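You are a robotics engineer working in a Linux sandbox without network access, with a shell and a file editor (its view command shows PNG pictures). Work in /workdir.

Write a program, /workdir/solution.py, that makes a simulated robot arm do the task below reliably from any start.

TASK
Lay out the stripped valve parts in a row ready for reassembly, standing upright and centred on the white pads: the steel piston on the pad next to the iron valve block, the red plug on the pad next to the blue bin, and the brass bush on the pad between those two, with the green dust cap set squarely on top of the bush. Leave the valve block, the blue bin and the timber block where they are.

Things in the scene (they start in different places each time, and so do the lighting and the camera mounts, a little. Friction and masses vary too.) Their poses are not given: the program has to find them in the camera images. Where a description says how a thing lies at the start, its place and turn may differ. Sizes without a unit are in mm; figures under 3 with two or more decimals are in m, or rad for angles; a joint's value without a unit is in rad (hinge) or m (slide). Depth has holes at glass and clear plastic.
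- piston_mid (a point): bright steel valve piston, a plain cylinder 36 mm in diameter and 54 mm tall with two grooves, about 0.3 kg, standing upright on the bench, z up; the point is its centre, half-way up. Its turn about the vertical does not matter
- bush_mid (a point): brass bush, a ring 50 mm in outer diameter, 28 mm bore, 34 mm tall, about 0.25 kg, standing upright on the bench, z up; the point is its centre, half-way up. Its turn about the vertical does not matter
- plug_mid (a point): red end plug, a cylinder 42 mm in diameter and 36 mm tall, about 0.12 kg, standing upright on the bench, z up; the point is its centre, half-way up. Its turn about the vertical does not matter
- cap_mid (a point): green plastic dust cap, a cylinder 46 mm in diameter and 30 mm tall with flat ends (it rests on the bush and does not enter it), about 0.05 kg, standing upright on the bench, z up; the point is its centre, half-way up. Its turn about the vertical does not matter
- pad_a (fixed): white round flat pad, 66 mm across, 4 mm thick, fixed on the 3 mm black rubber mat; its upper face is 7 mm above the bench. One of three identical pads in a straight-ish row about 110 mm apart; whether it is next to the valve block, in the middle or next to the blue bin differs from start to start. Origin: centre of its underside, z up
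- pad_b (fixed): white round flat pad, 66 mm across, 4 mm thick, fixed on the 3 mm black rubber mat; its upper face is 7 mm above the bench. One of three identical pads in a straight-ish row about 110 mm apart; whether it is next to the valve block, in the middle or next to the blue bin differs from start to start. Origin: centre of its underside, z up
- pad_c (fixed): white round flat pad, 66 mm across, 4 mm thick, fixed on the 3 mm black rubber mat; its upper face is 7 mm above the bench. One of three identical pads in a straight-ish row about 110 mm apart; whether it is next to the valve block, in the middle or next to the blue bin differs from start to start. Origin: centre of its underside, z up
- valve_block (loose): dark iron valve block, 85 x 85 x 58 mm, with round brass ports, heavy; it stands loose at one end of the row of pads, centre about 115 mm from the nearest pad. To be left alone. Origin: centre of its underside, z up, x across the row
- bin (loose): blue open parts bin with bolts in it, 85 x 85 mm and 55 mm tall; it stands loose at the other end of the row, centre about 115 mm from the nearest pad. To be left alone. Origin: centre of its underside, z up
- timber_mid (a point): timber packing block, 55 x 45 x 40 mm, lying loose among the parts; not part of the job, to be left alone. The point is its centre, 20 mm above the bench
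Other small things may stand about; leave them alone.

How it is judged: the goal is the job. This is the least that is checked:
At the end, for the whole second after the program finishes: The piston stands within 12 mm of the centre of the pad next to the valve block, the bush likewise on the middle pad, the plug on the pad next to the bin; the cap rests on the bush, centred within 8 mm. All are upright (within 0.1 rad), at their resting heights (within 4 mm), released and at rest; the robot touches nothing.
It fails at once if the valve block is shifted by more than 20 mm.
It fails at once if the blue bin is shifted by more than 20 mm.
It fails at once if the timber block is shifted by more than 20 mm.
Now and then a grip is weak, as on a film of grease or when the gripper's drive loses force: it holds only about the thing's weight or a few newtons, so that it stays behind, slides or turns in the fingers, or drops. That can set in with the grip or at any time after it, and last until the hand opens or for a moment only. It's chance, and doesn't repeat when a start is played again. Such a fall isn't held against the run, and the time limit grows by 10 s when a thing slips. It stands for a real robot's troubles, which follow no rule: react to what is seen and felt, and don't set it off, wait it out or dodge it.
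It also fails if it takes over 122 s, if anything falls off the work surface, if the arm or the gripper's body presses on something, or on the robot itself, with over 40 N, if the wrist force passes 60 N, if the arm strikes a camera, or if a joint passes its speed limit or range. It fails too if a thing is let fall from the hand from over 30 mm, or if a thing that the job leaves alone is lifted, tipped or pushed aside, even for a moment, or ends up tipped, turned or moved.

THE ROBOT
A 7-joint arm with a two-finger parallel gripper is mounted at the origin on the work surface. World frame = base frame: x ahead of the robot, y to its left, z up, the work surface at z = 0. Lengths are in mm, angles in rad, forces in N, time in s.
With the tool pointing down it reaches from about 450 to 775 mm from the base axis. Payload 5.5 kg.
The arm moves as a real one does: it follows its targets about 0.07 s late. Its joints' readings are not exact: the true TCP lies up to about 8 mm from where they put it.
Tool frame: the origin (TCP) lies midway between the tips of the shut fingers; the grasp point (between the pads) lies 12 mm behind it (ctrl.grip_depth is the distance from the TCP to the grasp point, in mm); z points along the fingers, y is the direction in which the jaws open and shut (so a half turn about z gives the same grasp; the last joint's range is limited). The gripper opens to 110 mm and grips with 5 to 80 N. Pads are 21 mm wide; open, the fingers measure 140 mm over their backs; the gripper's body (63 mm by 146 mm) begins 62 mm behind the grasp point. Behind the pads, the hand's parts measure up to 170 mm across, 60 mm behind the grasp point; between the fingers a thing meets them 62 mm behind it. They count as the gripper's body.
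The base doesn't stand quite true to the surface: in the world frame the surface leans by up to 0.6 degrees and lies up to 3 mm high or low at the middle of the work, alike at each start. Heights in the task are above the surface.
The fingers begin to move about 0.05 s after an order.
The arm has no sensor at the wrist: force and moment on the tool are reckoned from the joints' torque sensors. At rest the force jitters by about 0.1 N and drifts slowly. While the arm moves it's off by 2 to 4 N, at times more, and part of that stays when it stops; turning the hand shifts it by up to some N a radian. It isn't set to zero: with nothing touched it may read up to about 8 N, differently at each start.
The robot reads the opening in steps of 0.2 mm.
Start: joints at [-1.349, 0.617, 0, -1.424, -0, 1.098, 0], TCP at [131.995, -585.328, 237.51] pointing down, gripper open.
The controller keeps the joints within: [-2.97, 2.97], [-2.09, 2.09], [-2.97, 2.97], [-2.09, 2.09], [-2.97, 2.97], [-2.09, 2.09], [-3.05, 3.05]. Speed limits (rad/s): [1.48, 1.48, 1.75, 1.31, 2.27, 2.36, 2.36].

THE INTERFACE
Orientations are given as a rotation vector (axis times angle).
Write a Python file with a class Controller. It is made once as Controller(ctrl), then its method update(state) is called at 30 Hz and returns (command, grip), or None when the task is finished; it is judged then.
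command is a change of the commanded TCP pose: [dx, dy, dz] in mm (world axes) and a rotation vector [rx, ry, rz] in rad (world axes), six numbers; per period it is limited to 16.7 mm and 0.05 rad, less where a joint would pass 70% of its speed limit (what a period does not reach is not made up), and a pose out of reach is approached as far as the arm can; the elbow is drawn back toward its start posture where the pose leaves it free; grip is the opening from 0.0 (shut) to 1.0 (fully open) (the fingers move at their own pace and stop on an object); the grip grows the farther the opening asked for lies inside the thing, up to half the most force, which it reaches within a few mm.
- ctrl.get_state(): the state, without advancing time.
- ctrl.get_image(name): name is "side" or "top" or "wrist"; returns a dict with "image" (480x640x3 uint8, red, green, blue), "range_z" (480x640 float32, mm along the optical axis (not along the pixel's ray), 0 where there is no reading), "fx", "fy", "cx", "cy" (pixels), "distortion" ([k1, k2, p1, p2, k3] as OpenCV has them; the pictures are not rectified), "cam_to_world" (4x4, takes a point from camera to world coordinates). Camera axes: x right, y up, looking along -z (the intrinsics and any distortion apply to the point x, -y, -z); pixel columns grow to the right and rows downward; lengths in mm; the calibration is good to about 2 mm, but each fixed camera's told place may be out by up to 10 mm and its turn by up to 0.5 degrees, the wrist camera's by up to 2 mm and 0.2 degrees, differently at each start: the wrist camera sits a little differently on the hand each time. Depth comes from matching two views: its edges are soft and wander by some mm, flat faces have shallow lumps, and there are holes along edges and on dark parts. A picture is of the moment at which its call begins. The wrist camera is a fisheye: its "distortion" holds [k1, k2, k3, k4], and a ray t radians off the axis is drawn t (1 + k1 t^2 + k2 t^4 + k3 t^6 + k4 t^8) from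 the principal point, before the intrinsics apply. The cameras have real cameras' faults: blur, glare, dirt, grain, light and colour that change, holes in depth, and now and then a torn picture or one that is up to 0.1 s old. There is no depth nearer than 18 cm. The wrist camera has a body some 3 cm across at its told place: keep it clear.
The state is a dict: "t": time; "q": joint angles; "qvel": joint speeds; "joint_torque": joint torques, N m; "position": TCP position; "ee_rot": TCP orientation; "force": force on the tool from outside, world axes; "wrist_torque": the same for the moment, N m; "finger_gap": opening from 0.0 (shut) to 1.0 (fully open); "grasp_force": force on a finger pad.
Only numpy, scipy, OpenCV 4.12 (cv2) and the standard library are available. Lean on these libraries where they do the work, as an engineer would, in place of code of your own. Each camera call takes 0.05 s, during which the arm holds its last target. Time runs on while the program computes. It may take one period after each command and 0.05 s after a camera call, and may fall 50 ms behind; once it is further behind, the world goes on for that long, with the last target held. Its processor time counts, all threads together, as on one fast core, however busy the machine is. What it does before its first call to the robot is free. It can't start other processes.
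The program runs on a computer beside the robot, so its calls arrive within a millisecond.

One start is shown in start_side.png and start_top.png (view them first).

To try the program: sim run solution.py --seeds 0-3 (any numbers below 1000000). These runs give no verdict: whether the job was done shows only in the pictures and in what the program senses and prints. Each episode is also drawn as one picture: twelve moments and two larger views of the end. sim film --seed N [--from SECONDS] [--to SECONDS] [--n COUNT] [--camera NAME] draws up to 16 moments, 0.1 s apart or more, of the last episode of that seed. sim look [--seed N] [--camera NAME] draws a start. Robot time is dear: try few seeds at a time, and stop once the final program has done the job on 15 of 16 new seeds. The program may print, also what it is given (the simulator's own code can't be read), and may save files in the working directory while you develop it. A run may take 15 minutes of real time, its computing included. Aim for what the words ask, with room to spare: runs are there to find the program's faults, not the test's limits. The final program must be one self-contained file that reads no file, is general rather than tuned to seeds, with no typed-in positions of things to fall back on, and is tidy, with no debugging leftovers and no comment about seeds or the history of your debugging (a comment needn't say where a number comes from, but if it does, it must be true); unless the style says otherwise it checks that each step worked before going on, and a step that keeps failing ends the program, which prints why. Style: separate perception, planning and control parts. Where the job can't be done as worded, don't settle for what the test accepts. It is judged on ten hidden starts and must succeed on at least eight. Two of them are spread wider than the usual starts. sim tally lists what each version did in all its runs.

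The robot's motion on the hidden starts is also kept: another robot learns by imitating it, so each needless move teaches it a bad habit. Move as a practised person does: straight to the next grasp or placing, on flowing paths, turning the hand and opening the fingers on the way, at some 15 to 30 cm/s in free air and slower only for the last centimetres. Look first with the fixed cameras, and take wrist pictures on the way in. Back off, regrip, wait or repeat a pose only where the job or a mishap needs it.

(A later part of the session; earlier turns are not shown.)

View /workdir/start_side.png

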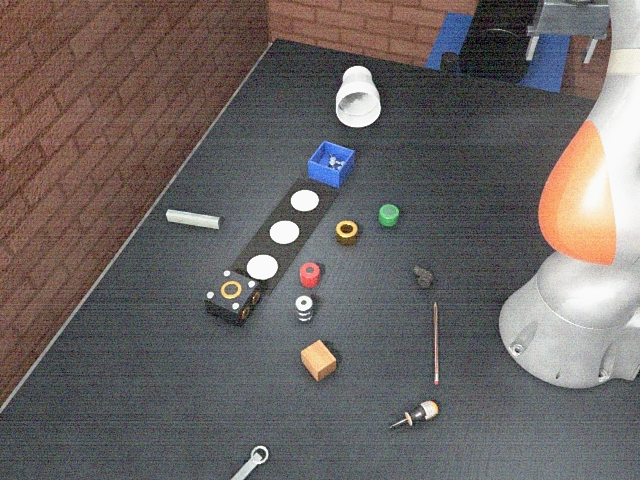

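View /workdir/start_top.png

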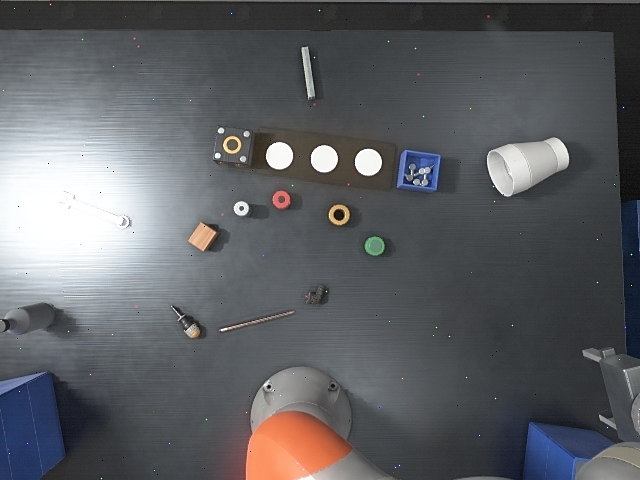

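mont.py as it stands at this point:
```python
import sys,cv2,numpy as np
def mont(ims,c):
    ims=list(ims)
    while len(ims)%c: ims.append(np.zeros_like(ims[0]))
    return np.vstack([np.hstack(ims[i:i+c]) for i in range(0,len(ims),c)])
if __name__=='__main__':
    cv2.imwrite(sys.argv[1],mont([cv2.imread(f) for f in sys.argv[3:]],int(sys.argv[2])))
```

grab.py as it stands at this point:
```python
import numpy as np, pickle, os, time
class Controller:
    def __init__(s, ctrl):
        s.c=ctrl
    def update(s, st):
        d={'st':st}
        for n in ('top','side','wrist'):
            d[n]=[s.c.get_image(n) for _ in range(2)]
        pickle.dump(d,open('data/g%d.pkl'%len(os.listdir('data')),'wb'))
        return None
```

```bash
cd /workdir; cat > solution.py <<'E'
"""Lay out the stripped valve parts on their pads.

The fixed cameras give a map of the bench, the "scene frame" (z = height above the bench).
Wrist pictures taken on the way in keep the offset from that frame to the arm's own readings
up to date.  Lengths are in mm, angles in rad, forces in N.

A hand pose is [x, y, z, yaw, pitch]: the grasp point, the direction in which the wrist camera
sticks out, and the lean of the hand about the jaw axis toward that direction.
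"""
import copy
import itertools
from collections import Counter, deque, namedtuple

import cv2
import numpy as np
from scipy import ndimage, optimize
from scipy.spatial.transform import Rotation

cv2.setNumThreads(1)

DT = 1 / 30
UP = np.array([0.0, 0.0, 1.0])

# mark: radius of the bore or dark disc in the top face; hue in degrees, None for bare steel
Shape = namedtuple("Shape", "name radius height mark hue grasp_height")
PISTON = Shape("piston", 18.0, 54.0, 5.8, None, 33.0)
BUSH = Shape("bush", 25.0, 34.0, 14.0, 45.0, 21.0)
PLUG = Shape("plug", 21.0, 36.0, 9.0, 0.0, 22.0)
CAP = Shape("cap", 23.0, 30.0, 17.0, 135.0, 20.0)
PARTS = (PISTON, BUSH, PLUG, CAP)
PAD_OF = {PISTON: 0, BUSH: 1, CAP: 1, PLUG: 2}  # pads are counted from the valve block
PAD_RADIUS, PAD_TOP, MAT_TOP = 33.0, 7.0, 3.0
BOX_DISTANCE = 115.0  # from an end pad to the valve block or the bin
PLACED_WITHIN = 4.5

# Where a part is: its centre and the unit vector toward its top face.
Lie = namedtuple("Lie", "centre axis")


def standing(shape, xy, base):
    return Lie(np.array([xy[0], xy[1], base + shape.height / 2]), UP)


def heading(angle):
    return np.array([np.cos(angle), np.sin(angle), 0.0])


class Mishap(Exception):
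    """A step did not work; the part has to be found again."""

    def __init__(self, shape, what):
        super().__init__(f"{shape.name}: {what}")
        self.shape = shape


class GiveUp(Exception):
    """The job cannot go on."""


# ======================================================================== perception

class Grid:
    """A square-celled raster on the bench: rows run along x, columns along y."""

    def __init__(self, centre, size, step):
        self.step = step
        self.shape = tuple(int(s / step) | 1 for s in np.broadcast_to(size, 2))
        self.origin = np.asarray(centre[:2], float) - step * (np.array(self.shape) - 1) / 2
        self.x = np.float32(self.origin[0] + step * np.arange(self.shape[0]))[:, None]
        self.y = np.float32(self.origin[1] + step * np.arange(self.shape[1]))[None, :]

    def distance(self, xy):
        return np.hypot(self.x - float(xy[0]), self.y - float(xy[1]))

    def cells(self, points):
        cells = np.rint((points[:, :2] - self.origin) / self.step).astype(int)
        return tuple(np.clip(cells, 0, np.array(self.shape) - 1).T)

    def peak(self, score):
        """Place (finer than a cell) and value of the highest score."""
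        cell = np.unravel_index(np.argmax(score), score.shape)
        fine = np.array(cell, float)
        for axis, line in enumerate((score[:, cell[1]], score[cell[0]])):
            if 0 < cell[axis] < len(line) - 1:
                before, top, after = line[cell[axis] - 1:cell[axis] + 2]
                fine[axis] += 0.5 * (after - before) / max(2 * top - before - after, 1e-9)
        return self.origin + self.step * fine, float(score[cell])

    def ring_mean(self, values, inner, outer):
        n = int(outer / self.step) + 1
        radius = self.step * np.hypot(*np.mgrid[-n:n + 1, -n:n + 1])
        kernel = np.float32((radius >= inner) & (radius <= outer))
        return cv2.filter2D(np.float32(values), -1, kernel / kernel.sum())

    def highest(self, points):
        heights = np.zeros(self.shape)
        np.maximum.at(heights, self.cells(points), points[:, 2])
        return heights


WORK_AREA = Grid((545, 0), (560, 930), 3.0)
MAP_AREA = Grid((570, -30), (690, 1260), 6.0)


class View:
    """One colour and depth picture, with the camera placed in the scene frame."""

    def __init__(self, shot, offset=(0, 0, 0)):
        self.image = cv2.medianBlur(shot["image"], 3)
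        self.depth = shot["range_z"]
        self.matrix = np.array([[shot["fx"], 0, shot["cx"]], [0, shot["fy"], shot["cy"]], [0, 0, 1]])
        self.distortion = np.asarray(shot["distortion"], float)
        self.lens = cv2.fisheye if len(self.distortion) == 4 else cv2
        pose = np.asarray(shot["cam_to_world"], float)
        self.axes = pose[:3, :3] * [1, -1, -1]
        self.eye = pose[:3, 3] - offset
        self.white_balance = np.ones(3, np.float32)

    def moved(self, shift=(0, 0, 0), turn=Rotation.identity(), about=(0, 0, 0)):
        """The same picture with the camera turned about a point and then shifted."""
        view = copy.copy(self)
        view.axes = turn.as_matrix() @ self.axes
        view.eye = turn.apply(self.eye - about) + about + shift
        return view

    def overhead(self, grid, level):
        """Colour and measured height (nan: none) along the rays through a grid at this level."""
        corner = np.append(grid.origin, level) - self.eye
        to_ray = self.axes.T @ np.column_stack([[0, grid.step, 0], [grid.step, 0, 0], corner])
        u, v = self.lens.initUndistortRectifyMap(self.matrix, self.distortion, np.linalg.inv(to_ray),
                                                 np.eye(3), grid.shape[::-1], cv2.CV_32FC1)
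        colour = cv2.remap(self.image, u, v, cv2.INTER_LINEAR) * self.white_balance
        depth = cv2.remap(self.depth, u, v, cv2.INTER_NEAREST)
        rows, cols = np.ogrid[:grid.shape[0], :grid.shape[1]]
        share = np.where(depth > 0, depth, np.nan) / (to_ray[2, 0] * cols + to_ray[2, 1] * rows + to_ray[2, 2])
        return colour, np.float32(self.eye[2] - (self.eye[2] - level) * share)

    def cloud(self, grid, level=0.0):
        """The measured points, and their colours, along the rays through a grid."""
        colour, height = self.overhead(grid, level)
        seen = np.isfinite(height)
        height = np.where(seen, cv2.medianBlur(np.nan_to_num(height), 3), 0)
        back = (height - level) / (self.eye[2] - level)
        x, y = grid.x + (self.eye[0] - grid.x) * back, grid.y + (self.eye[1] - grid.y) * back
        return np.column_stack([x[seen], y[seen], height[seen]]), colour[seen]

    def levelled(self):
        """A fixed camera's view, corrected so that the bench is grey and lies at z = 0."""
        middle = np.array([545.0, 0.0, 0.0])
        points, colours = self.cloud(Grid(middle, (500, 800), 8.0))
        if len(points) < 500:
            return None
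        terms = np.column_stack([points[:, :2] - middle[:2], np.ones(len(points))])
        flat = np.abs(points[:, 2] - np.median(points[:, 2])) < 12
        for tolerance in (8, 5, 5):
            plane = np.linalg.lstsq(terms[flat], points[flat, 2], rcond=None)[0]
            flat = np.abs(points[:, 2] - terms @ plane) < tolerance
        view = self.moved(-plane[2] * UP, Rotation.from_rotvec([-plane[1], plane[0], 0]), middle)
        grey = np.median(colours[flat], axis=0) + 10
        view.white_balance = np.float32(grey.mean() / grey)
        return view


def tint(colour, hue):
    """How well each colour (0..1) matches a hue; for hue None, how colourless it is."""
    h, s, v = cv2.split(cv2.cvtColor(np.float32(colour) / 255, cv2.COLOR_RGB2HSV))
    vivid = np.clip(s * v / (v + 0.1) / 0.3, 0, 1)
    if hue is None:
        return 1 - vivid
    return vivid * np.exp(-(((h - hue + 180) % 360 - 180) / 28) ** 2)


def pad_score(view, grid):
    """High where a flat white disc lies on a dark ground."""
    colour, height = view.overhead(grid, PAD_TOP)
    white = np.minimum.reduce(cv2.split(colour)) / 255
    contrast = grid.ring_mean(white, 0, PAD_RADIUS - 2) - grid.ring_mean(white, PAD_RADIUS + 3, PAD_RADIUS + 11)
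    return contrast - grid.ring_mean(height > 22, 0, PAD_RADIUS + 7)


def part_score(view, grid, shape):
    """High where something of the part's height, width and colour stands on the bench."""
    colour, height = view.overhead(grid, shape.height)
    r, bore = shape.radius, shape.mark if shape is BUSH else 0
    at_top = np.nan_to_num(np.exp(-((height - shape.height + 3) / 11) ** 2), nan=0.4)
    form = grid.ring_mean(at_top, bore, r - 3) - grid.ring_mean(height > shape.height - 12, r + 5, r + 12)
    match = tint(cv2.blur(colour, (3, 3)), shape.hue)
    if shape.hue is None:
        return form - 1.5 * np.maximum(0.6 - grid.ring_mean(match, 0, r), 0)
    paint = grid.ring_mean(match, max(bore, r / 2), r - 1) - 0.5 * grid.ring_mean(match, r + 4, r + 10)
    if bore:
        paint -= 0.5 * grid.ring_mean(match, 0, bore - 3)
    return np.minimum(form, paint) / 2 + (form + paint) / 4


def find_pads(view):
    """The three pads in a row, ordered by y, or None."""
    score = pad_score(view, WORK_AREA)
    found = []
    for _ in range(6):
        found.append(WORK_AREA.peak(score))
        score[WORK_AREA.distance(found[-1][0]) < 60] = -1
    best, best_score = None, 0.2
    for trio in itertools.combinations(sorted(found, key=lambda f: f[0][1]), 3):
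        pads = np.array([xy for xy, _ in trio])
        steps = np.diff(pads, axis=0)
        in_row = np.all(np.abs(np.linalg.norm(steps, axis=1) - 110) < 30) and np.linalg.norm(steps[1] - steps[0]) < 55
        weakest = min(value for _, value in trio)
        if in_row and weakest > best_score:
            best, best_score = pads, weakest
    return best


def fit_circles(view, xy, level, radii, reach):
    """Centre, within reach of xy, and edge score (0..1) of concentric circles at this level."""
    step = 0.7 if reach < 15 else 1.0
    n = int((max(radii) + 3) / step)
    window = Grid(xy, 2 * reach, step)
    grid = Grid(xy, step * (window.shape[0] + 2 * n + 0.5), step)
    smooth = cv2.GaussianBlur(np.sqrt(view.overhead(grid, level)[0] + 4), (0, 0), 0.8 / step)
    gx, gy = (cv2.Sobel(smooth, -1, dx, 1 - dx, scale=1 / (8 * step)) for dx in (0, 1))
    xx, xy_, yy = (sum(cv2.split(g)) for g in (gx * gx, gx * gy, gy * gy))
    energy = xx + yy + cv2.GaussianBlur(xx + yy, (0, 0), 3 / step) + 0.008
    directions = np.dstack([(xx - yy) / energy, 2 * xy_ / energy])
    x, y = step * np.mgrid[-n:n + 1, -n:n + 1]
    angle = np.arctan2(y, x)
    weight = sum(np.exp(-0.5 * (np.hypot(x, y) - r) ** 2) for r in radii)
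    template = np.dstack([weight * np.cos(2 * angle), weight * np.sin(2 * angle)]) / weight.sum()
    return window.peak(cv2.matchTemplate(directions, np.float32(template), cv2.TM_CCORR))


def see_top(view, shape, xy, level, reach):
    """Centre of a part's top face, or None."""
    centre, score = fit_circles(view, xy, level, (shape.radius - 0.7, shape.mark), reach)
    return centre if score > 0.27 else None


def see_pad(view, xy, reach):
    """Centre of a pad, which may be half hidden, or None."""
    centre, score = fit_circles(view, xy, PAD_TOP, (PAD_RADIUS,), reach)
    return centre if score > 0.2 else None


def see_slide(view, shape, top):
    """How far a held part has slid down from having its top at this point; None if not seen."""
    centre = see_top(view, shape, top, top[2], 5)
    if centre is not None and np.linalg.norm(centre - top[:2]) < 1.5:
        return 0.0
    slides = np.arange(0, 28, 3.0)
    scores = [fit_circles(view, top, top[2] - s, (shape.radius - 0.7, shape.mark), 1.5)[1] for s in slides]
    return slides[np.argmax(scores)] if max(scores) > 0.27 else None


class Scene:
    """What is known of the bench: the pads, the parts and the things to keep clear of."""

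    def __init__(self, views):
        """Survey from the fixed cameras' views, the top one first; raises GiveUp if unsure."""
        rows = [(view, find_pads(view)) for view in views if view is not None]
        rows = [(view, pads) for view, pads in rows if pads is not None]
        if not rows:
            raise GiveUp("the row of pads is not seen")
        pads = rows[0][1]
        views = [view.moved(np.append((pads - own).mean(axis=0), 0)) for view, own in rows]
        self.fixed_views = views
        along = (pads[2] - pads[0]) / np.linalg.norm(pads[2] - pads[0])
        self.row_yaw = np.arctan2(along[1], along[0]) - np.pi / 2
        ends = [pads[0] - BOX_DISTANCE * along, pads[2] + BOX_DISTANCE * along]
        blue = [np.mean([tint(view.overhead(Grid(end, 100, 3.0), 45)[0], 222).mean() for view in views])
                for end in ends]
        if abs(blue[0] - blue[1]) < 0.05:
            raise GiveUp("cannot tell the bin from the valve block")
        self.pads = pads if blue[1] > blue[0] else pads[::-1]
        self.parts = self._find_parts(views, ends)
        self.clutter = self._map_clutter(views)

    @staticmethod
    def _find_parts(views, boxes):
        taken = np.minimum(*(WORK_AREA.distance(box) for box in boxes)) < 52
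        parts = {}
        for shape in (CAP, PLUG, BUSH, PISTON):
            score = np.mean([part_score(view, WORK_AREA, shape) for view in views], axis=0)
            xy, value = WORK_AREA.peak(np.where(taken, -1, score))
            if value < 0.25:
                raise GiveUp(f"the {shape.name} is not seen")
            parts[shape] = standing(shape, xy, 0.0)
            taken |= WORK_AREA.distance(xy) < shape.radius + 15
        return parts

    def _map_clutter(self, views):
        """Height map of all that is not a part; the last view fills the first one's holes."""
        rays = Grid((570, -30), (690, 1260), 4.0)
        clouds = [view.cloud(rays)[0] for view in views]
        heights = MAP_AREA.highest(clouds[0])
        holes = ndimage.binary_opening(MAP_AREA.highest(clouds[0] * [1, 1, 0] + UP) == 0, np.ones((3, 3)))
        heights[holes] = MAP_AREA.highest(clouds[-1])[holes]
        for shape, lie in self.parts.items():
            heights[MAP_AREA.distance(lie.centre) < shape.radius + 11] = 0
        heights[(heights < 15) | (heights > 220)] = 0
        heights[~ndimage.binary_opening(heights > 0, np.ones((2, 2)))] = 0
        return np.where(heights > 0, heights + 6, 0)  # depth rounds off thin rims

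    def relief(self, points):
        """Height of the bench, mat or pad under each point."""
        apart = points[:, :2] - self.pads[1]
        across, along = apart @ heading(self.row_yaw)[:2], apart @ heading(self.row_yaw + np.pi / 2)[:2]
        on_pad = np.linalg.norm(points[:, None, :2] - self.pads, axis=2).min(axis=1) < PAD_RADIUS
        return np.where(on_pad, PAD_TOP, MAT_TOP * ((np.abs(across) < 50) & (np.abs(along) < 165)))

    def bench_error(self, view, xy):
        """How high a wrist view shows the bench around xy, or None if it has no depth there."""
        points = view.cloud(Grid(xy, 190, 5.0))[0]
        error = points[:, 2] - self.relief(points)
        if len(error) < 120:
            return None
        level = np.percentile(error, 30)
        for tolerance in (4.0, 2.0):
            level = np.median(error[np.abs(error - level) < tolerance])
        return level if np.isfinite(level) else None

    def grounded(self, view, xy):
        """A wrist view with its height corrected by the bench that it shows around xy."""
        return view.moved(-(self.bench_error(view, xy) or 0.0) * UP)

    def obstacles(self, without=None):
        """Tops (x, y, height) of the columns that the clutter and the parts fill."""
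        heights = self.clutter.copy()
        for shape, lie in self.parts.items():
            if shape is not without:
                upright = abs(lie.axis[2]) > 0.5
                reach = shape.radius if upright else np.hypot(shape.radius, shape.height / 2)
                inside = MAP_AREA.distance(lie.centre) < reach + 1.5
                top = lie.centre[2] + (shape.height / 2 if upright else shape.radius)
                heights[inside] = np.maximum(heights[inside], top)
        cells = np.argwhere(heights > 0)
        return np.column_stack([MAP_AREA.origin + MAP_AREA.step * cells, heights[heights > 0]])

    def goal(self, shape):
        return standing(shape, self.pads[PAD_OF[shape]], PAD_TOP + (BUSH.height if shape is CAP else 0))

    def is_placed(self, shape):
        lie = self.parts[shape]
        error = lie.centre - self.goal(shape).centre
        return lie.axis[2] > 0.5 and np.hypot(*error[:2]) <= PLACED_WITHIN and abs(error[2]) < 3

    def shows_placed(self, view, shape):
        """Whether a wrist view shows the part upright at its goal, judged against its pad."""
        goal = self.goal(shape).centre
        view = self.grounded(view, goal)
        pad = see_pad(view, goal, 20)
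        pad = goal[:2] if pad is None else pad
        top = see_top(view, shape, pad, goal[2] + shape.height / 2, 9)
        return top is not None and np.linalg.norm(top - pad) <= PLACED_WITHIN


class Registration:
    """Kalman filter for the offset from the scene frame to the arm's readings."""

    def __init__(self):
        self.offset = np.zeros(3)
        self.covariance = np.diag([12.0, 12.0, 6.0]) ** 2

    def new_target(self):
        self.covariance = self.covariance + np.diag([3.0, 3.0, 1.5]) ** 2

    def reach(self):
        """How far from its expected place a target may show."""
        return float(np.clip(3 * np.sqrt(self.covariance.diagonal()[:2].max()), 10, 32))

    def correct(self, error, velocity):
        """A picture may be old, so it counts for little along the hand's velocity."""
        noise = 0.6 ** 2 * np.eye(3) + 0.04 ** 2 * np.outer(velocity, velocity)
        gain = self.covariance @ np.linalg.inv(self.covariance + noise)
        self.offset = self.offset + gain @ error
        self.covariance = (np.eye(3) - gain) @ self.covariance


#FALLEN

# ======================================================================== planning

MAX_OPENING = 110.0
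GRIP_DEPTH = 12.5
SHOULDER_HEIGHT, UPPER_ARM, FOREARM, WRIST_TO_GRASP = 360.0, 420.0, 400.0, 271.0
JOINT_SPEEDS = 0.6 * np.array([1.48, 1.48, 1.31, 2.27, 2.36, 2.36])  # all but the third joint
TRAVEL_SPEED, VERTICAL_SPEED, TURN_SPEED = 280.0, 190.0, 1.2
LOOK_HEIGHT = 112.0  # of the grasp point, for wrist pictures with depth

# The part as the hand takes it: hand pose, opening to come in with, room left around the hand.
Grasp = namedtuple("Grasp", "pose opening clearance")


def hand_rotation(poses):
    poses = np.asarray(poses)
    return Rotation.from_euler("ZY", np.stack([poses[..., 3], np.pi + poses[..., 4]], axis=-1))


def arm_joints(poses):
    """Joints 1, 2 and 4 to 7 for hand poses, with the elbow straight up."""
    hand = hand_rotation(poses).as_matrix()
    wrist = poses[:, :3] - WRIST_TO_GRASP * hand[:, :, 2] - SHOULDER_HEIGHT * UP
    cosine = ((wrist ** 2).sum(axis=1) - UPPER_ARM ** 2 - FOREARM ** 2) / (2 * UPPER_ARM * FOREARM)
    elbow = np.arccos(np.clip(cosine, -1, 1))
    base = np.arctan2(wrist[:, 1], wrist[:, 0])
    shoulder = (np.arctan2(np.hypot(wrist[:, 0], wrist[:, 1]), wrist[:, 2])
                - np.arctan2(FOREARM * np.sin(elbow), UPPER_ARM + FOREARM * np.cos(elbow)))
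    rest = Rotation.from_euler("ZY", np.column_stack([base, shoulder + elbow])).inv().as_matrix() @ hand
    return np.column_stack([base, shoulder, -elbow, np.arctan2(rest[:, 1, 2], rest[:, 0, 2]),
                            np.arccos(np.clip(rest[:, 2, 2], -1, 1)), np.arctan2(rest[:, 2, 1], -rest[:, 2, 0])])


def within_reach(poses):
    """Whether each pose, and the air above it, is well clear of joint limits and singularities."""
    good = np.ones(len(poses), bool)
    for lift in (0, 50, 100):
        _, _, elbow, roll, bend, spin = np.abs(arm_joints(poses + [0, 0, lift, 0, 0])).T
        good &= (elbow > 0.45) & (elbow < 2.035) & (roll < 2.2) & (bend > 0.25) & (bend < 2.0) & (spin < 2.8)
    return good


def hand_clearance(poses, opening, obstacles):
    """Least distance, for each pose, from fingers, body, camera and wrist to the obstacles."""
    near = obstacles[np.linalg.norm(obstacles[:, :2] - poses[0, :2], axis=1) < 130 + 250 * np.abs(poses[:, 4]).max()]
    layers = near[:, None, :] - np.arange(0, 220, 14.0)[:, None] * UP
    points = np.vstack([layers[layers[..., 2] > 0], [[0, 0, 1e4]]])
    local = np.float32(np.einsum("pni,pij->jpn", points - poses[:, None, :3], hand_rotation(poses).as_matrix(),
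                                 optimize=True))
    x, y, z = local[0], np.abs(local[1]), local[2]
    boxes = (((-12, 12), (0, opening / 2 + 15), (-60, GRIP_DEPTH)),
             ((-32, 32), (0, 85), (-150, -60)),
             ((-100, -30), (0, 22), (-146, -106)),
             ((-65, 65), (0, 65), (-340, -150)))
    squares = [sum((np.clip(v, *span) - v) ** 2 for v, span in zip((x, y, z), box)).min(axis=1) for box in boxes]
    return np.sqrt(np.min(squares, axis=0))


def best_grasp(shape, poses, effort, obstacles):
    """The reachable pose with room around the hand and least effort, and its cost."""
    usable = within_reach(poses)
    if not usable.any():
        return None, np.inf
    poses, effort = poses[usable], effort[usable]
    best, best_cost = None, np.inf
    for spare, penalty in ((22.0, 0.0), (12.0, 60.0)):
        opening = 2 * shape.radius + spare
        clearance = hand_clearance(poses, opening, obstacles)
        cost = effort + penalty + 4 * np.maximum(12 - clearance, 0) ** 2
        i = np.argmin(np.where(clearance > 1, cost, np.inf))
        if clearance[i] > 1 and cost[i] < best_cost:
            best, best_cost = Grasp(poses[i], opening, clearance[i]), cost[i]
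        if best_cost < 60:
            break
    return best, best_cost


def plan_grasp(scene, shape):
    """Grasp of a standing part, turned and leaning as little as its surroundings allow."""
    centre = scene.parts[shape].centre
    point = centre + (shape.grasp_height - shape.height / 2) * UP
    obstacles = scene.obstacles(without=shape)
    turns = np.radians(np.arange(-90, 91, 10))
    for pitch in np.radians([0, 5, 10, -8, 16, 22]):
        poses = np.array([[*point, scene.row_yaw + turn, pitch] for turn in turns])
        grasp, cost = best_grasp(shape, poses, 50 * np.abs(turns) + 300 * abs(pitch), obstacles)
        yield grasp, cost
        if cost < 110:
            return


def choose_part(scene, shapes, xy):
    """Of these standing parts, the one that is nearest and easiest to take, with its grasp."""
    best = (np.inf, None, None)
    distance = {shape: np.linalg.norm(scene.parts[shape].centre[:2] - xy) for shape in shapes}
    for shape in sorted(shapes, key=distance.get):
        if distance[shape] < best[0]:
            grasp, cost = min(plan_grasp(scene, shape), key=lambda option: option[1])
            best = min(best, (distance[shape] + cost, shape, grasp), key=lambda option: option[0])
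    if best[1] is None:
        raise GiveUp("no room or reach to grasp the " + " or ".join(shape.name for shape in shapes))
    return best[1:]


def ramp(seconds, easing):
    """Progress from 0 to 1 in each period, for a move at even speed eased in and out."""
    ticks = max(seconds / DT, 1.0)
    even = np.diff(np.minimum(np.arange(np.ceil(ticks) + 1), ticks))
    n = round(easing / DT)
    speed = np.convolve(even, np.sin(np.pi * (np.arange(n) + 0.5) / n))
    return np.cumsum(speed) / speed.sum()


def safe_heights(track, obstacles, underhang):
    """Least height of the grasp point along a track; underhang is the room needed below it."""
    low, high = track[:, :2].min(axis=0) - 180, track[:, :2].max(axis=0) + 180
    near = obstacles[np.all((obstacles[:, :2] > low) & (obstacles[:, :2] < high), axis=1)]
    distance = np.hypot(track[:, :1] - near[:, 0], track[:, 1:2] - near[:, 1])
    lean = np.abs(np.sin(track[:, 4:5]))
    needed = np.where(distance < 58, near[:, 2] + underhang, 0)
    needed = np.maximum(needed, np.where(distance < 105 + 70 * lean, near[:, 2] - 50 + 75 * lean, 0))
    return needed.max(axis=1, initial=PAD_TOP + underhang)


def plan_move(start, end, obstacles, underhang, cruise, leave=0.0):
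    """Poses, one a period, that rise, cross and descend in one flowing move.

    The track bows sideways if that spares a climb or keeps it within reach.  The three motions
    overlap as far as the obstacles let them; the hand does not set off below the height `leave`.
    """
    share = np.linspace(0, 1, 41)
    straight = start + share[:, None] * (end - start)
    side = np.array([start[1] - end[1], end[0] - start[0], 0, 0, 0])
    options = []
    for bow in (0, 0.08, -0.08, 0.18, -0.18, 0.3, -0.3):
        track = straight + bow * np.sin(np.pi * share)[:, None] * side
        length = np.linalg.norm(np.diff(track[:, :2], axis=0), axis=1).sum()
        if options and length + 2 * cruise >= min(option[0] for option in options):
            break
        floor = safe_heights(track, obstacles, underhang)
        track[:, 2] = max(cruise, floor.max() + 8, leave + 8)
        joints = arm_joints(track)
        strain = max(np.abs(joints[:, 2]).max() - max(2.04, *np.abs(joints[[0, -1], 2])), 0)
        options.append((length + 2 * track[0, 2] + 1e4 * strain + 100 * abs(bow), length, track, floor, joints))
    _, length, track, floor, joints = min(options, key=lambda option: option[0])
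    top = track[0, 2]

    joint_time = (np.abs(np.diff(np.unwrap(joints, axis=0), axis=0)) / JOINT_SPEEDS).max() / share[1]
    seconds = max(length / TRAVEL_SPEED, np.abs(end - start)[3:].max() / TURN_SPEED, min(joint_time, 6.0))
    cross = ramp(seconds, 0.45)
    rise_time = abs(top - start[2]) / VERTICAL_SPEED
    rise = ramp(rise_time if top > start[2] else max(rise_time, 0.8 * seconds), 0.3)
    fall = ramp(abs(top - end[2]) / VERTICAL_SPEED, 0.4)

    sweep = length + 60 * np.abs(end - start)[3:].sum()
    needed = np.maximum(np.interp(cross, share, floor), np.where(cross < 0.5, leave, 0))
    under_way = np.flatnonzero((cross * sweep > 2.5) & ((1 - cross) * sweep > 2.5))
    rise_z, fall_z = start[2] + (top - start[2]) * rise, top + (end[2] - top) * fall
    cross_at = max([0] + [np.count_nonzero(rise_z < needed[i]) - i for i in under_way])
    fall_at = max([0] + [cross_at + i + 1 - np.count_nonzero(fall_z >= needed[i]) for i in under_way])
    fall_at = max(fall_at, len(rise) - 3, cross_at + len(cross) - len(fall) // 2 - 2)

    ticks = np.arange(max(fall_at + len(fall), cross_at + len(cross)))

    def played(motion, first):
        return np.interp(ticks - first, np.arange(len(motion)), motion, left=0)

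    path = np.column_stack([np.interp(played(cross, cross_at), share, column) for column in track.T])
    path[:, 2] = start[2] + (top - start[2]) * played(rise, 0) + (end[2] - top) * played(fall, fall_at)
    return path


# ======================================================================== control

class Arm:
    """Turns hand poses in the scene frame into the robot's commands, and reads its senses."""

    LAG = 0.093  # from giving a target to the arm being there
    GRIP_FORCE = 18.0  # firm, yet a part that meets something slides before the wrist is overloaded

    def __init__(self, ctrl, state):
        self.ctrl, self.state = ctrl, state
        self.registration = Registration()
        self.position, self.rotation = state["position"].copy(), Rotation.from_rotvec(state["ee_rot"])
        jaw_axis = self.rotation.apply([0, 1, 0])
        self.pose = np.array([*self.grasp_point(), np.arctan2(-jaw_axis[0], jaw_axis[1]), 0.0])
        self.offsets = np.zeros((2, 3))  # two smoothing stages behind the registration
        self.step = np.zeros(5)
        self.opening = MAX_OPENING
        self.squeezing = False
        self.sent = deque([(state["t"], self.position, self.rotation)], maxlen=8)
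        self.forces = deque([state["force"]], maxlen=9)
        self.velocity = np.zeros(3)

    def sense(self, state):
        if state["t"] > self.state["t"]:
            self.velocity = (state["position"] - self.state["position"]) / (state["t"] - self.state["t"])
        self.state = state
        self.forces.append(state["force"])
        self._make_up_shortfall()

    def _make_up_shortfall(self):
        """The robot drops what it cannot do in a period: keep the record of its target true."""
        times, positions, rotations = zip(*self.sent)
        then = self.state["t"] - self.LAG
        i = int(np.clip(np.searchsorted(times, then), 0, len(times) - 1))
        recent = max(i - 2, 0)
        error = self.state["position"] - positions[i]
        twist = Rotation.from_rotvec(self.state["ee_rot"]) * rotations[i].inv()
        if (np.linalg.norm(error) > 2 + 0.5 * np.linalg.norm(positions[-1] - positions[recent])
                or twist.magnitude() > 0.01 + 0.5 * (rotations[-1] * rotations[recent].inv()).magnitude()):
            shift, turn = 0.3 * error, twist ** 0.3
            self.sent = deque([(t, p + shift, turn * r) for t, p, r in self.sent], maxlen=8)
            _, self.position, self.rotation = self.sent[-1]

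    @property
    def gap(self):
        return self.state["finger_gap"] * MAX_OPENING

    @property
    def push(self):
        """Force on the hand that has come up within the last few periods."""
        return self.state["force"] - np.median(self.forces, axis=0)

    @property
    def settled(self):
        return np.linalg.norm(self.offsets[1] - self.registration.offset) < 3

    def grasp_point(self):
        fingers = Rotation.from_rotvec(self.state["ee_rot"]).apply(UP)
        return self.state["position"] - GRIP_DEPTH * fingers - self.registration.offset

    def look(self):
        return View(self.ctrl.get_image("wrist"), self.registration.offset)

    def set_opening(self, opening):
        self.opening, self.squeezing = min(opening, MAX_OPENING), False

    def squeeze(self):
        self.opening, self.squeezing = self.gap - 1.0, True

    def command(self, pose=None):
        """The command that makes for this pose, or holds the last one."""
        pose = self.pose if pose is None else np.array(pose)
        self.step, self.pose = pose - self.pose, pose
        self.offsets[0] += 0.4 * (self.registration.offset - self.offsets[0])
        self.offsets[1] += 0.4 * (self.offsets[0] - self.offsets[1])
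        rotation = hand_rotation(pose)
        shift = pose[:3] + self.offsets[1] + GRIP_DEPTH * rotation.apply(UP) - self.position
        turn = (rotation * self.rotation.inv()).as_rotvec()
        shift *= 14 / max(np.linalg.norm(shift), 14)
        turn *= 0.048 / max(np.linalg.norm(turn), 0.048)
        self.position, self.rotation = self.position + shift, Rotation.from_rotvec(turn) * self.rotation
        self.sent.append((self.state["t"], self.position, self.rotation))
        if self.squeezing:
            excess = self.state["grasp_force"] - self.GRIP_FORCE
            self.opening = max(self.opening + 0.005 * excess, self.gap - 4)
        return np.concatenate([shift, turn]), float(np.clip(self.opening / MAX_OPENING, 0, 1))


class Job:
    """The steps of the job, as generators that yield one command a period."""

    MAX_MISHAPS = 4  # for one part
    CREEP_SPEED = 9.0

    def __init__(self, arm):
        self.arm = arm
        self.scene = None
        self.unchecked = None  # the part last let go, until a picture shows it in place

    def run(self):
        yield from self.survey()
        mishaps = Counter()
        while True:
            try:
                todo = [shape for shape in PARTS if not self.scene.is_placed(shape)]
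                if not todo:
                    yield from self.withdraw()
                    return
                yield from self.work_on(todo)
            except Mishap as mishap:
                print(f"{self.arm.state['t']:.1f} s: {mishap}")
                mishaps[mishap.shape] += 1
                if mishaps[mishap.shape] > self.MAX_MISHAPS:
                    raise GiveUp(f"too many mishaps, the last with the {mishap}") from None
                yield from self.recover(mishap.shape)

    def survey(self):
        for tries_left in range(4, -1, -1):
            try:
                self.scene = Scene([View(self.arm.ctrl.get_image(name)).levelled() for name in ("top", "side")])
                return
            except GiveUp:
                if not tries_left:
                    raise
            yield self.arm.command()

    def work_on(self, todo):
        scene = self.scene
        ready = [shape for shape in todo if shape is not CAP or BUSH not in todo]
        shape, grasp = choose_part(scene, ready, self.arm.pose[:2])
        yield from self.approach(shape, grasp)
        hold = yield from self.grip(shape)
        yield from self.put(shape, hold, scene.goal(shape), scene.row_yaw)
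        self.unchecked = shape

    def fix_on(self, view, shape, top):
        """Correct the registration from a part's top, or a pad, that is expected at this point."""
        registration = self.arm.registration
        level = self.scene.bench_error(view, top) or 0.0
        view = view.moved(-level * UP)
        reach = registration.reach()
        xy = see_pad(view, top, reach) if shape is None else see_top(view, shape, top, top[2], reach)
        if xy is not None:
            registration.correct(np.append(xy - top[:2], level), self.arm.velocity)
        return xy is not None

    def check_released(self):
        """See, while leaving it, that the part last let go stands where it should."""
        for _ in range(3):
            if self.scene.shows_placed(self.arm.look(), self.unchecked):
                self.unchecked = None
                return
        shape, self.unchecked = self.unchecked, None
        raise Mishap(shape, "does not stand where it was put")

    def approach(self, shape, grasp):
        """Bring the open hand around a part, steering by wrist pictures on the way in."""
        arm, start = self.arm, self.arm.pose
        lie = self.scene.parts[shape]
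        top = lie.centre + lie.axis * shape.height / 2
        path = plan_move(start, grasp.pose, self.scene.obstacles(), GRIP_DEPTH + 10, LOOK_HEIGHT)
        arm.registration.new_target()
        looks = [130, 50, 8] if arm.registration.reach() > 25 else [45, 8]
        fixed, last_look = False, -np.inf
        for tick, pose in enumerate(path):
            left = np.linalg.norm(pose[:2] - grasp.pose[:2])
            leaving = tick < np.argmax(path[:, 2])
            if pose[2] > start[2] + 45 or not leaving:
                arm.set_opening(grasp.opening)
            if self.unchecked and (pose[2] > start[2] + 60 or not leaving):
                self.check_released()
            elif looks and left < looks[0] and tick >= max(last_look + 4, np.argmax(path[:, 2]) - 6):
                fixed |= self.fix_on(arm.look(), shape, top)
                looks, last_look = looks[1:], tick
            if left < 8 and not leaving and pose[2] < top[2] + GRIP_DEPTH + 14:
                for _ in range(5):
                    if not fixed:
                        fixed = self.fix_on(arm.look(), shape, top)
                        yield arm.command()
                if not fixed:
                    raise Mishap(shape, "is not where it was expected")
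                while not arm.settled:
                    yield arm.command()
            if np.linalg.norm(arm.push) > 20:
                raise Mishap(shape, "the hand met something on the way in")
            yield arm.command(pose)

    def grip(self, shape):
        """Close on the part; returns where it then is, relative to the grasp point."""
        arm, width = self.arm, 2 * shape.radius
        arm.set_opening(width - 5)
        for _ in range(20):
            yield arm.command()
            if arm.state["grasp_force"] > 8:
                break
        if abs(arm.gap - width) > 3.5 or arm.state["grasp_force"] <= 8:
            raise Mishap(shape, f"no firm grip (gap {arm.gap:.0f} mm, {arm.state['grasp_force']:.0f} N)")
        arm.squeeze()
        centre, axis = self.scene.parts[shape]
        seen = see_top(arm.look(), shape, centre, centre[2] + shape.height / 2, 6)
        if seen is not None:
            centre = np.append(seen, centre[2])
        return centre - arm.grasp_point()

    def put(self, shape, hold, goal, yaw):
        """Carry the held part to its goal, lower it until it touches, and let go."""
        arm, scene, start = self.arm, self.scene, self.arm.pose

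        def held_centre(pose):
            return (hand_rotation(pose) * hand_rotation(start).inv()).apply(hold)

        end = np.array([0, 0, 0, yaw, start[4]])
        end[:3] = goal.centre - held_centre(end)
        below = shape.height / 2 - hold[2]
        path = plan_move(start, end - [0, 0, 4, 0, 0], scene.obstacles(without=shape), below + 20, below + 48,
                         leave=scene.parts[shape].centre[2] + shape.height / 2 + GRIP_DEPTH)
        support = BUSH if shape is CAP else None
        arm.registration.new_target()
        looks, slide, last_look = [70, 8], 0.0, -np.inf
        for tick in itertools.count():
            pose = path[min(tick, len(path) - 1)].copy()
            left = np.linalg.norm(pose[:2] - end[:2])
            lowering = left < 8 and tick > np.argmax(path[:, 2])
            if arm.gap < 2 * shape.radius - 3.5:
                scene.parts[shape] = Lie(np.append(arm.grasp_point()[:2], shape.height / 2), UP)
                raise Mishap(shape, "slipped out of the fingers")
            if looks and left < looks[0] and tick >= max(last_look + 4, np.argmax(path[:, 2]) - 4):
                view = arm.look()
                slide = see_slide(view, shape, arm.grasp_point() + held_centre(pose) + shape.height / 2 * UP)
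                self.fix_on(view, support, goal.centre - shape.height / 2 * UP)
                looks, last_look = looks[1:], tick
            if lowering:
                above = arm.pose[2] - end[2] - 2 - (20 if slide is None else slide)
                pose[2] = max(pose[2], arm.pose[2] - DT * (self.CREEP_SPEED + 6 * max(above, 0)))
                if arm.push[2] > (5 if above < 2 else 12):
                    break
            if tick >= len(path) and arm.pose[2] <= path[-1, 2]:
                break
            yield arm.command(pose)
        scene.parts[shape] = goal
        yield from self.release(shape)

    def release(self, shape):
        arm = self.arm
        arm.set_opening(2 * shape.radius + 18)
        yield arm.command(arm.pose + [0, 0, 0.6, 0, 0])
        for _ in range(30):
            if arm.gap > 2 * shape.radius + 4:
                return
            yield arm.command()
        raise GiveUp("the fingers do not open")

    def withdraw(self):
        """Rise clear of the row and see that the parts in view stand as they should."""
        arm, start = self.arm, self.arm.pose
        lift = np.array([0, 0, LOOK_HEIGHT + 20 - start[2], 0, 0])
        for share in ramp(abs(lift[2]) / VERTICAL_SPEED, 0.35):
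            yield arm.command(start + share * lift)
        self.unchecked, view = None, arm.look()
        for shape in (PISTON, PLUG, CAP):
            if np.linalg.norm(self.scene.goal(shape).centre[:2] - start[:2]) < 150:
                if not self.scene.shows_placed(view, shape):
                    self.unchecked = shape
                    self.check_released()

    def recover(self, shape):
        raise GiveUp("no recovery yet")
        yield


class Controller:
    def __init__(self, ctrl):
        self.ctrl = ctrl
        self.arm = self.steps = None

    def update(self, state):
        if self.arm is None:
            self.arm = Arm(self.ctrl, state)
            self.steps = Job(self.arm).run()
        self.arm.sense(state)
        try:
            return next(self.steps, None)
        except GiveUp as reason:
            print(f"Stopped: {reason}")
            return None
E
cat > wrap.py <<'E'

# ---- development wrapper (not part of the solution)
import os as _os, pickle as _pk, time as _time, sys as _sys
_Base = Controller
_fc = fit_circles
_EV = []
def fit_circles(view, xy, level, radii, reach):
    r = _fc(view, xy, level, radii, reach)
    _EV.append(('fit', _sys._getframe(2).f_code.co_name, radii[0], round(float(level),1), round(reach,1), (r[0]-np.asarray(xy)[:2]).round(1).tolist(), round(r[1],2)))
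    return r
class _Ctrl:
    def __init__(s, c, o): s.c, s.o, s.n = c, o, 0; s.grip_depth = c.grip_depth
    def get_state(s): return s.c.get_state()
    def get_image(s, name):
        sh = s.c.get_image(name)
        d = dict(sh); d['range_z'] = (sh['range_z']*10).clip(0,65000).astype('u2'); d['off'] = s.o.arm.registration.offset; d['st']=s.o.arm.state; d['name']=name
        _pk.dump(d, open('%s/p%03d.pkl' % (s.o.dir, s.n), 'wb')); _EV.append(('pic', s.n, name)); s.n += 1
        return sh
class Controller(_Base):
    def __init__(s, ctrl):
        s.dir = 'logs/%d_%d' % (_time.time()*1000, _os.getpid()); _os.makedirs(s.dir); print(s.dir)
        super().__init__(_Ctrl(ctrl, s)); s.f = open(s.dir+'/log.pkl', 'wb')
    def update(s, st):
        t = _time.process_time(); r = super().update(st); t = _time.process_time()-t
        g = s.steps; names = []
        while g is not None and g.gi_frame is not None:
            names.append(g.gi_code.co_name); last=g; g = g.gi_yieldfrom
        if names and not hasattr(s,'sv'):
            sc=s.steps.gi_frame.f_locals['self'].scene
            if sc is not None:
                s.sv=1; _pk.dump(dict(pads=sc.pads,clutter=sc.clutter,row_yaw=sc.row_yaw,parts={k.name:tuple(v) for k,v in sc.parts.items()}),open(s.dir+'/scene.pkl','wb'))
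        _pk.dump(dict(st=st, r=r, cpu=t, step=names[-1] if names else '', pose=s.arm.pose, off=s.arm.registration.offset, cmd=s.arm.position, ev=list(_EV)), s.f); s.f.flush(); _EV.clear()
        return r
E
cat > lg.py <<'E'
import pickle,sys,glob,numpy as np,cv2
np.set_printoptions(suppress=True,precision=1,linewidth=200)
def load(d):
    L=[];f=open(d+'/log.pkl','rb')
    while 1:
        try:L.append(pickle.load(f))
        except Exception:return L
def pic(d,n):
    s=pickle.load(open('%s/p%03d.pkl'%(d,n),'rb'));s['range_z']=s['range_z'].astype('f4')/10;return s
def plot(L,fn,t0=0,t1=1e9):
    L=[l for l in L if t0<=l['st']['t']<=t1]
    t=np.array([l['st']['t'] for l in L]);p=np.array([l['st']['position'] for l in L])
    v=np.r_[0,np.linalg.norm(np.diff(p,axis=0),axis=1)/np.diff(t)]
    rows=[('speed',v,0,350),('z',p[:,2],0,250),('Fz',[l['st']['force'][2] for l in L],-15,45),('grip N',[l['st']['grasp_force'] for l in L],0,45),('gap',[l['st']['finger_gap']*110 for l in L],20,110)]
    im=np.full((170*len(rows),1700,3),255,'u1')
    X=40+(t-t[0])/(t[-1]-t[0])*1650
    for i,(n,y,a,b) in enumerate(rows):
        Y=170*i+160-(np.array(y)-a)/(b-a)*150
        for k in range(int(t[0]),int(t[-1])+1):
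            x=int(np.interp(k,t,X));cv2.line(im,(x,170*i+10),(x,170*i+160),(225,225,225));cv2.putText(im,str(k),(x,170*i+168),0,.3,(0,0,0))
        cv2.polylines(im,[np.c_[X,Y].astype('i4')],False,(160,0,0),1,cv2.LINE_AA);cv2.putText(im,'%s %g..%g'%(n,a,b),(2,170*i+14),0,.45,(0,0,200))
    cv2.imwrite(fn,im)
if __name__=='__main__':
    d=sys.argv[1] if len(sys.argv)>1 else sorted(glob.glob('logs/*'))[-1];L=load(d);last=None
    for l in L:
        if l['ev'] or l['step']!=last or l['cpu']>.04:
            print('%.2f'%l['st']['t'],l['step'],l['pose'][:3],np.degrees(l['pose'][3:]),'off',l['off'],'cpu %d'%(l['cpu']*1e3),*[e[1:] for e in l['ev']][:6])
        last=l['step']
    plot(L,'m.png')
E
cat > dev.sh <<'E'
cat solution.py wrap.py $2 > dev.py; sim run dev.py --seeds $1
E
cat > t5.py <<'E'
from solution import *
import pickle,time
from mont import mont
np.set_printoptions(suppress=True,precision=1,linewidth=200)
ims=[]
for i in range(12):
    d=pickle.load(open('data/g%d.pkl'%i,'rb'));t=time.time()
    sc=Scene([View(d[n][0]).levelled() for n in('top','side')]);t1=time.time()-t
    im=cv2.applyColorMap((sc.clutter*2).clip(0,255).astype('u1'),cv2.COLORMAP_TURBO);im=cv2.resize(im,None,fx=3,fy=3,interpolation=0)
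    px=lambda p:tuple((((np.asarray(p)[:2]-MAP_AREA.origin)/6+.5)*3).astype(int)[::-1].tolist())
    for k,p in enumerate(sc.pads):cv2.circle(im,px(p),16,(255,255,255),1+(k==0))
    pose=np.array([132,-585,250,-1.349,0]);todo=list(PARTS);s='';T=0
    while todo:
        t=time.time();sh,g=choose_part(sc,[p for p in todo if p is not CAP or BUSH not in todo],pose[:2])
        P=plan_move(pose,g.pose,sc.obstacles(),22.5,LOOK_HEIGHT);t2=time.time()-t
        e=np.array([*(sc.goal(sh).centre+(sh.grasp_height-sh.height/2)*UP),sc.row_yaw,g.pose[4]])
        Q=plan_move(g.pose,e,sc.obstacles(sh),sh.grasp_height+20,sh.grasp_height+48,sh.height+12.5)
        cv2.circle(im,px(g.pose),int(sh.radius/2),(0,255,255));j=heading(g.pose[3]+np.pi/2)*(g.opening/2+15)
        cv2.line(im,px(g.pose[:3]+j),px(g.pose[:3]-j),(0,0,255),2)
        for A,c in((P,(200,200,200)),(Q,(0,255,0))):cv2.polylines(im,[np.array([px(p) for p in A])],False,c)
        s+=' | %s y%d p%d o%d c%d top %d %d (%dms)'%(sh.name,np.degrees(g.pose[3]-sc.row_yaw),np.degrees(g.pose[4]),g.opening-2*sh.radius,g.clearance,P[len(P)//2:,2].max(),Q[:,2].max()-sh.grasp_height,t2*1e3);T+=(len(P)+len(Q))/30
        sc.parts[sh]=sc.goal(sh);todo.remove(sh);pose=e
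    print(i,'%.2f %.1f'%(t1,T),s);ims.append(im[::-1,::-1])
cv2.imwrite('m.png',mont(ims,3))
E
python3 t5.py
```

View /workdir/m.png

```text
0 0.40 17.4  | piston y0 p0 o22 c9633 top 145 48 (19ms) | bush y0 p0 o22 c41 top 111 48 (12ms) | cap y0 p0 o22 c72 top 112 68 (12ms) | plug y0 p0 o22 c89 top 112 99 (8ms)
1 0.37 15.7  | piston y20 p0 o22 c13 top 138 72 (14ms) | plug y0 p0 o22 c21 top 110 48 (9ms) | bush y0 p5 o22 c14 top 112 48 (12ms) | cap y0 p0 o22 c62 top 112 68 (10ms)
2 0.31 17.6  | piston y0 p0 o22 c11 top 132 58 (10ms) | plug y0 p0 o22 c19 top 111 48 (10ms) | bush y0 p0 o22 c10 top 112 95 (13ms) | cap y0 p0 o22 c9647 top 112 68 (9ms)
3 0.34 17.0  | piston y0 p0 o22 c55 top 137 48 (12ms) | bush y0 p0 o22 c61 top 112 48 (9ms) | plug y0 p5 o22 c12 top 112 48 (12ms) | cap y0 p5 o22 c9642 top 112 68 (11ms)
4 0.30 16.6  | bush y0 p0 o22 c45 top 140 48 (9ms) | plug y0 p0 o22 c31 top 112 48 (8ms) | piston y0 p0 o22 c74 top 112 68 (7ms) | cap y0 p0 o22 c9650 top 112 71 (6ms)
5 0.28 16.7  | plug y0 p0 o22 c58 top 130 48 (7ms) | bush y0 p0 o22 c66 top 112 48 (9ms) | piston y0 p0 o22 c54 top 112 48 (8ms) | cap y0 p0 o22 c18 top 112 79 (11ms)
6 0.29 15.1  | plug y0 p0 o22 c52 top 135 87 (9ms) | piston y0 p0 o22 c44 top 112 48 (8ms) | bush y0 p0 o22 c46 top 111 48 (10ms) | cap y0 p0 o22 c82 top 111 71 (9ms)
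7 0.28 15.0  | bush y0 p0 o22 c67 top 130 82 (7ms) | piston y0 p0 o22 c46 top 112 48 (8ms) | cap y0 p0 o22 c24 top 112 94 (8ms) | plug y0 p0 o22 c43 top 111 48 (8ms)
8 0.28 16.3  | piston y0 p0 o22 c17 top 135 48 (7ms) | bush y0 p0 o22 c15 top 112 48 (7ms) | plug y0 p0 o22 c47 top 112 48 (8ms) | cap y0 p0 o22 c9647 top 112 68 (7ms)
9 0.26 15.1  | bush y0 p0 o22 c19 top 134 95 (11ms) | cap y0 p0 o22 c48 top 108 68 (9ms) | plug y0 p0 o22 c9647 top 112 48 (6ms) | piston y0 p0 o22 c30 top 112 48 (10ms)
10 0.32 15.6  | plug y0 p0 o22 c35 top 131 70 (8ms) | piston y0 p0 o22 c46 top 111 48 (9ms) | bush y0 p0 o22 c35 top 112 48 (9ms) | cap y0 p0 o22 c38 top 112 71 (9ms)
11 0.34 16.2  | bush y59 p0 o22 c16 top 131 96 (14ms) | plug y0 p5 o22 c50 top 110 48 (10ms) | piston y0 p0 o22 c83 top 111 48 (9ms) | cap y0 p0 o22 c9652 top 112 71 (11ms)
```

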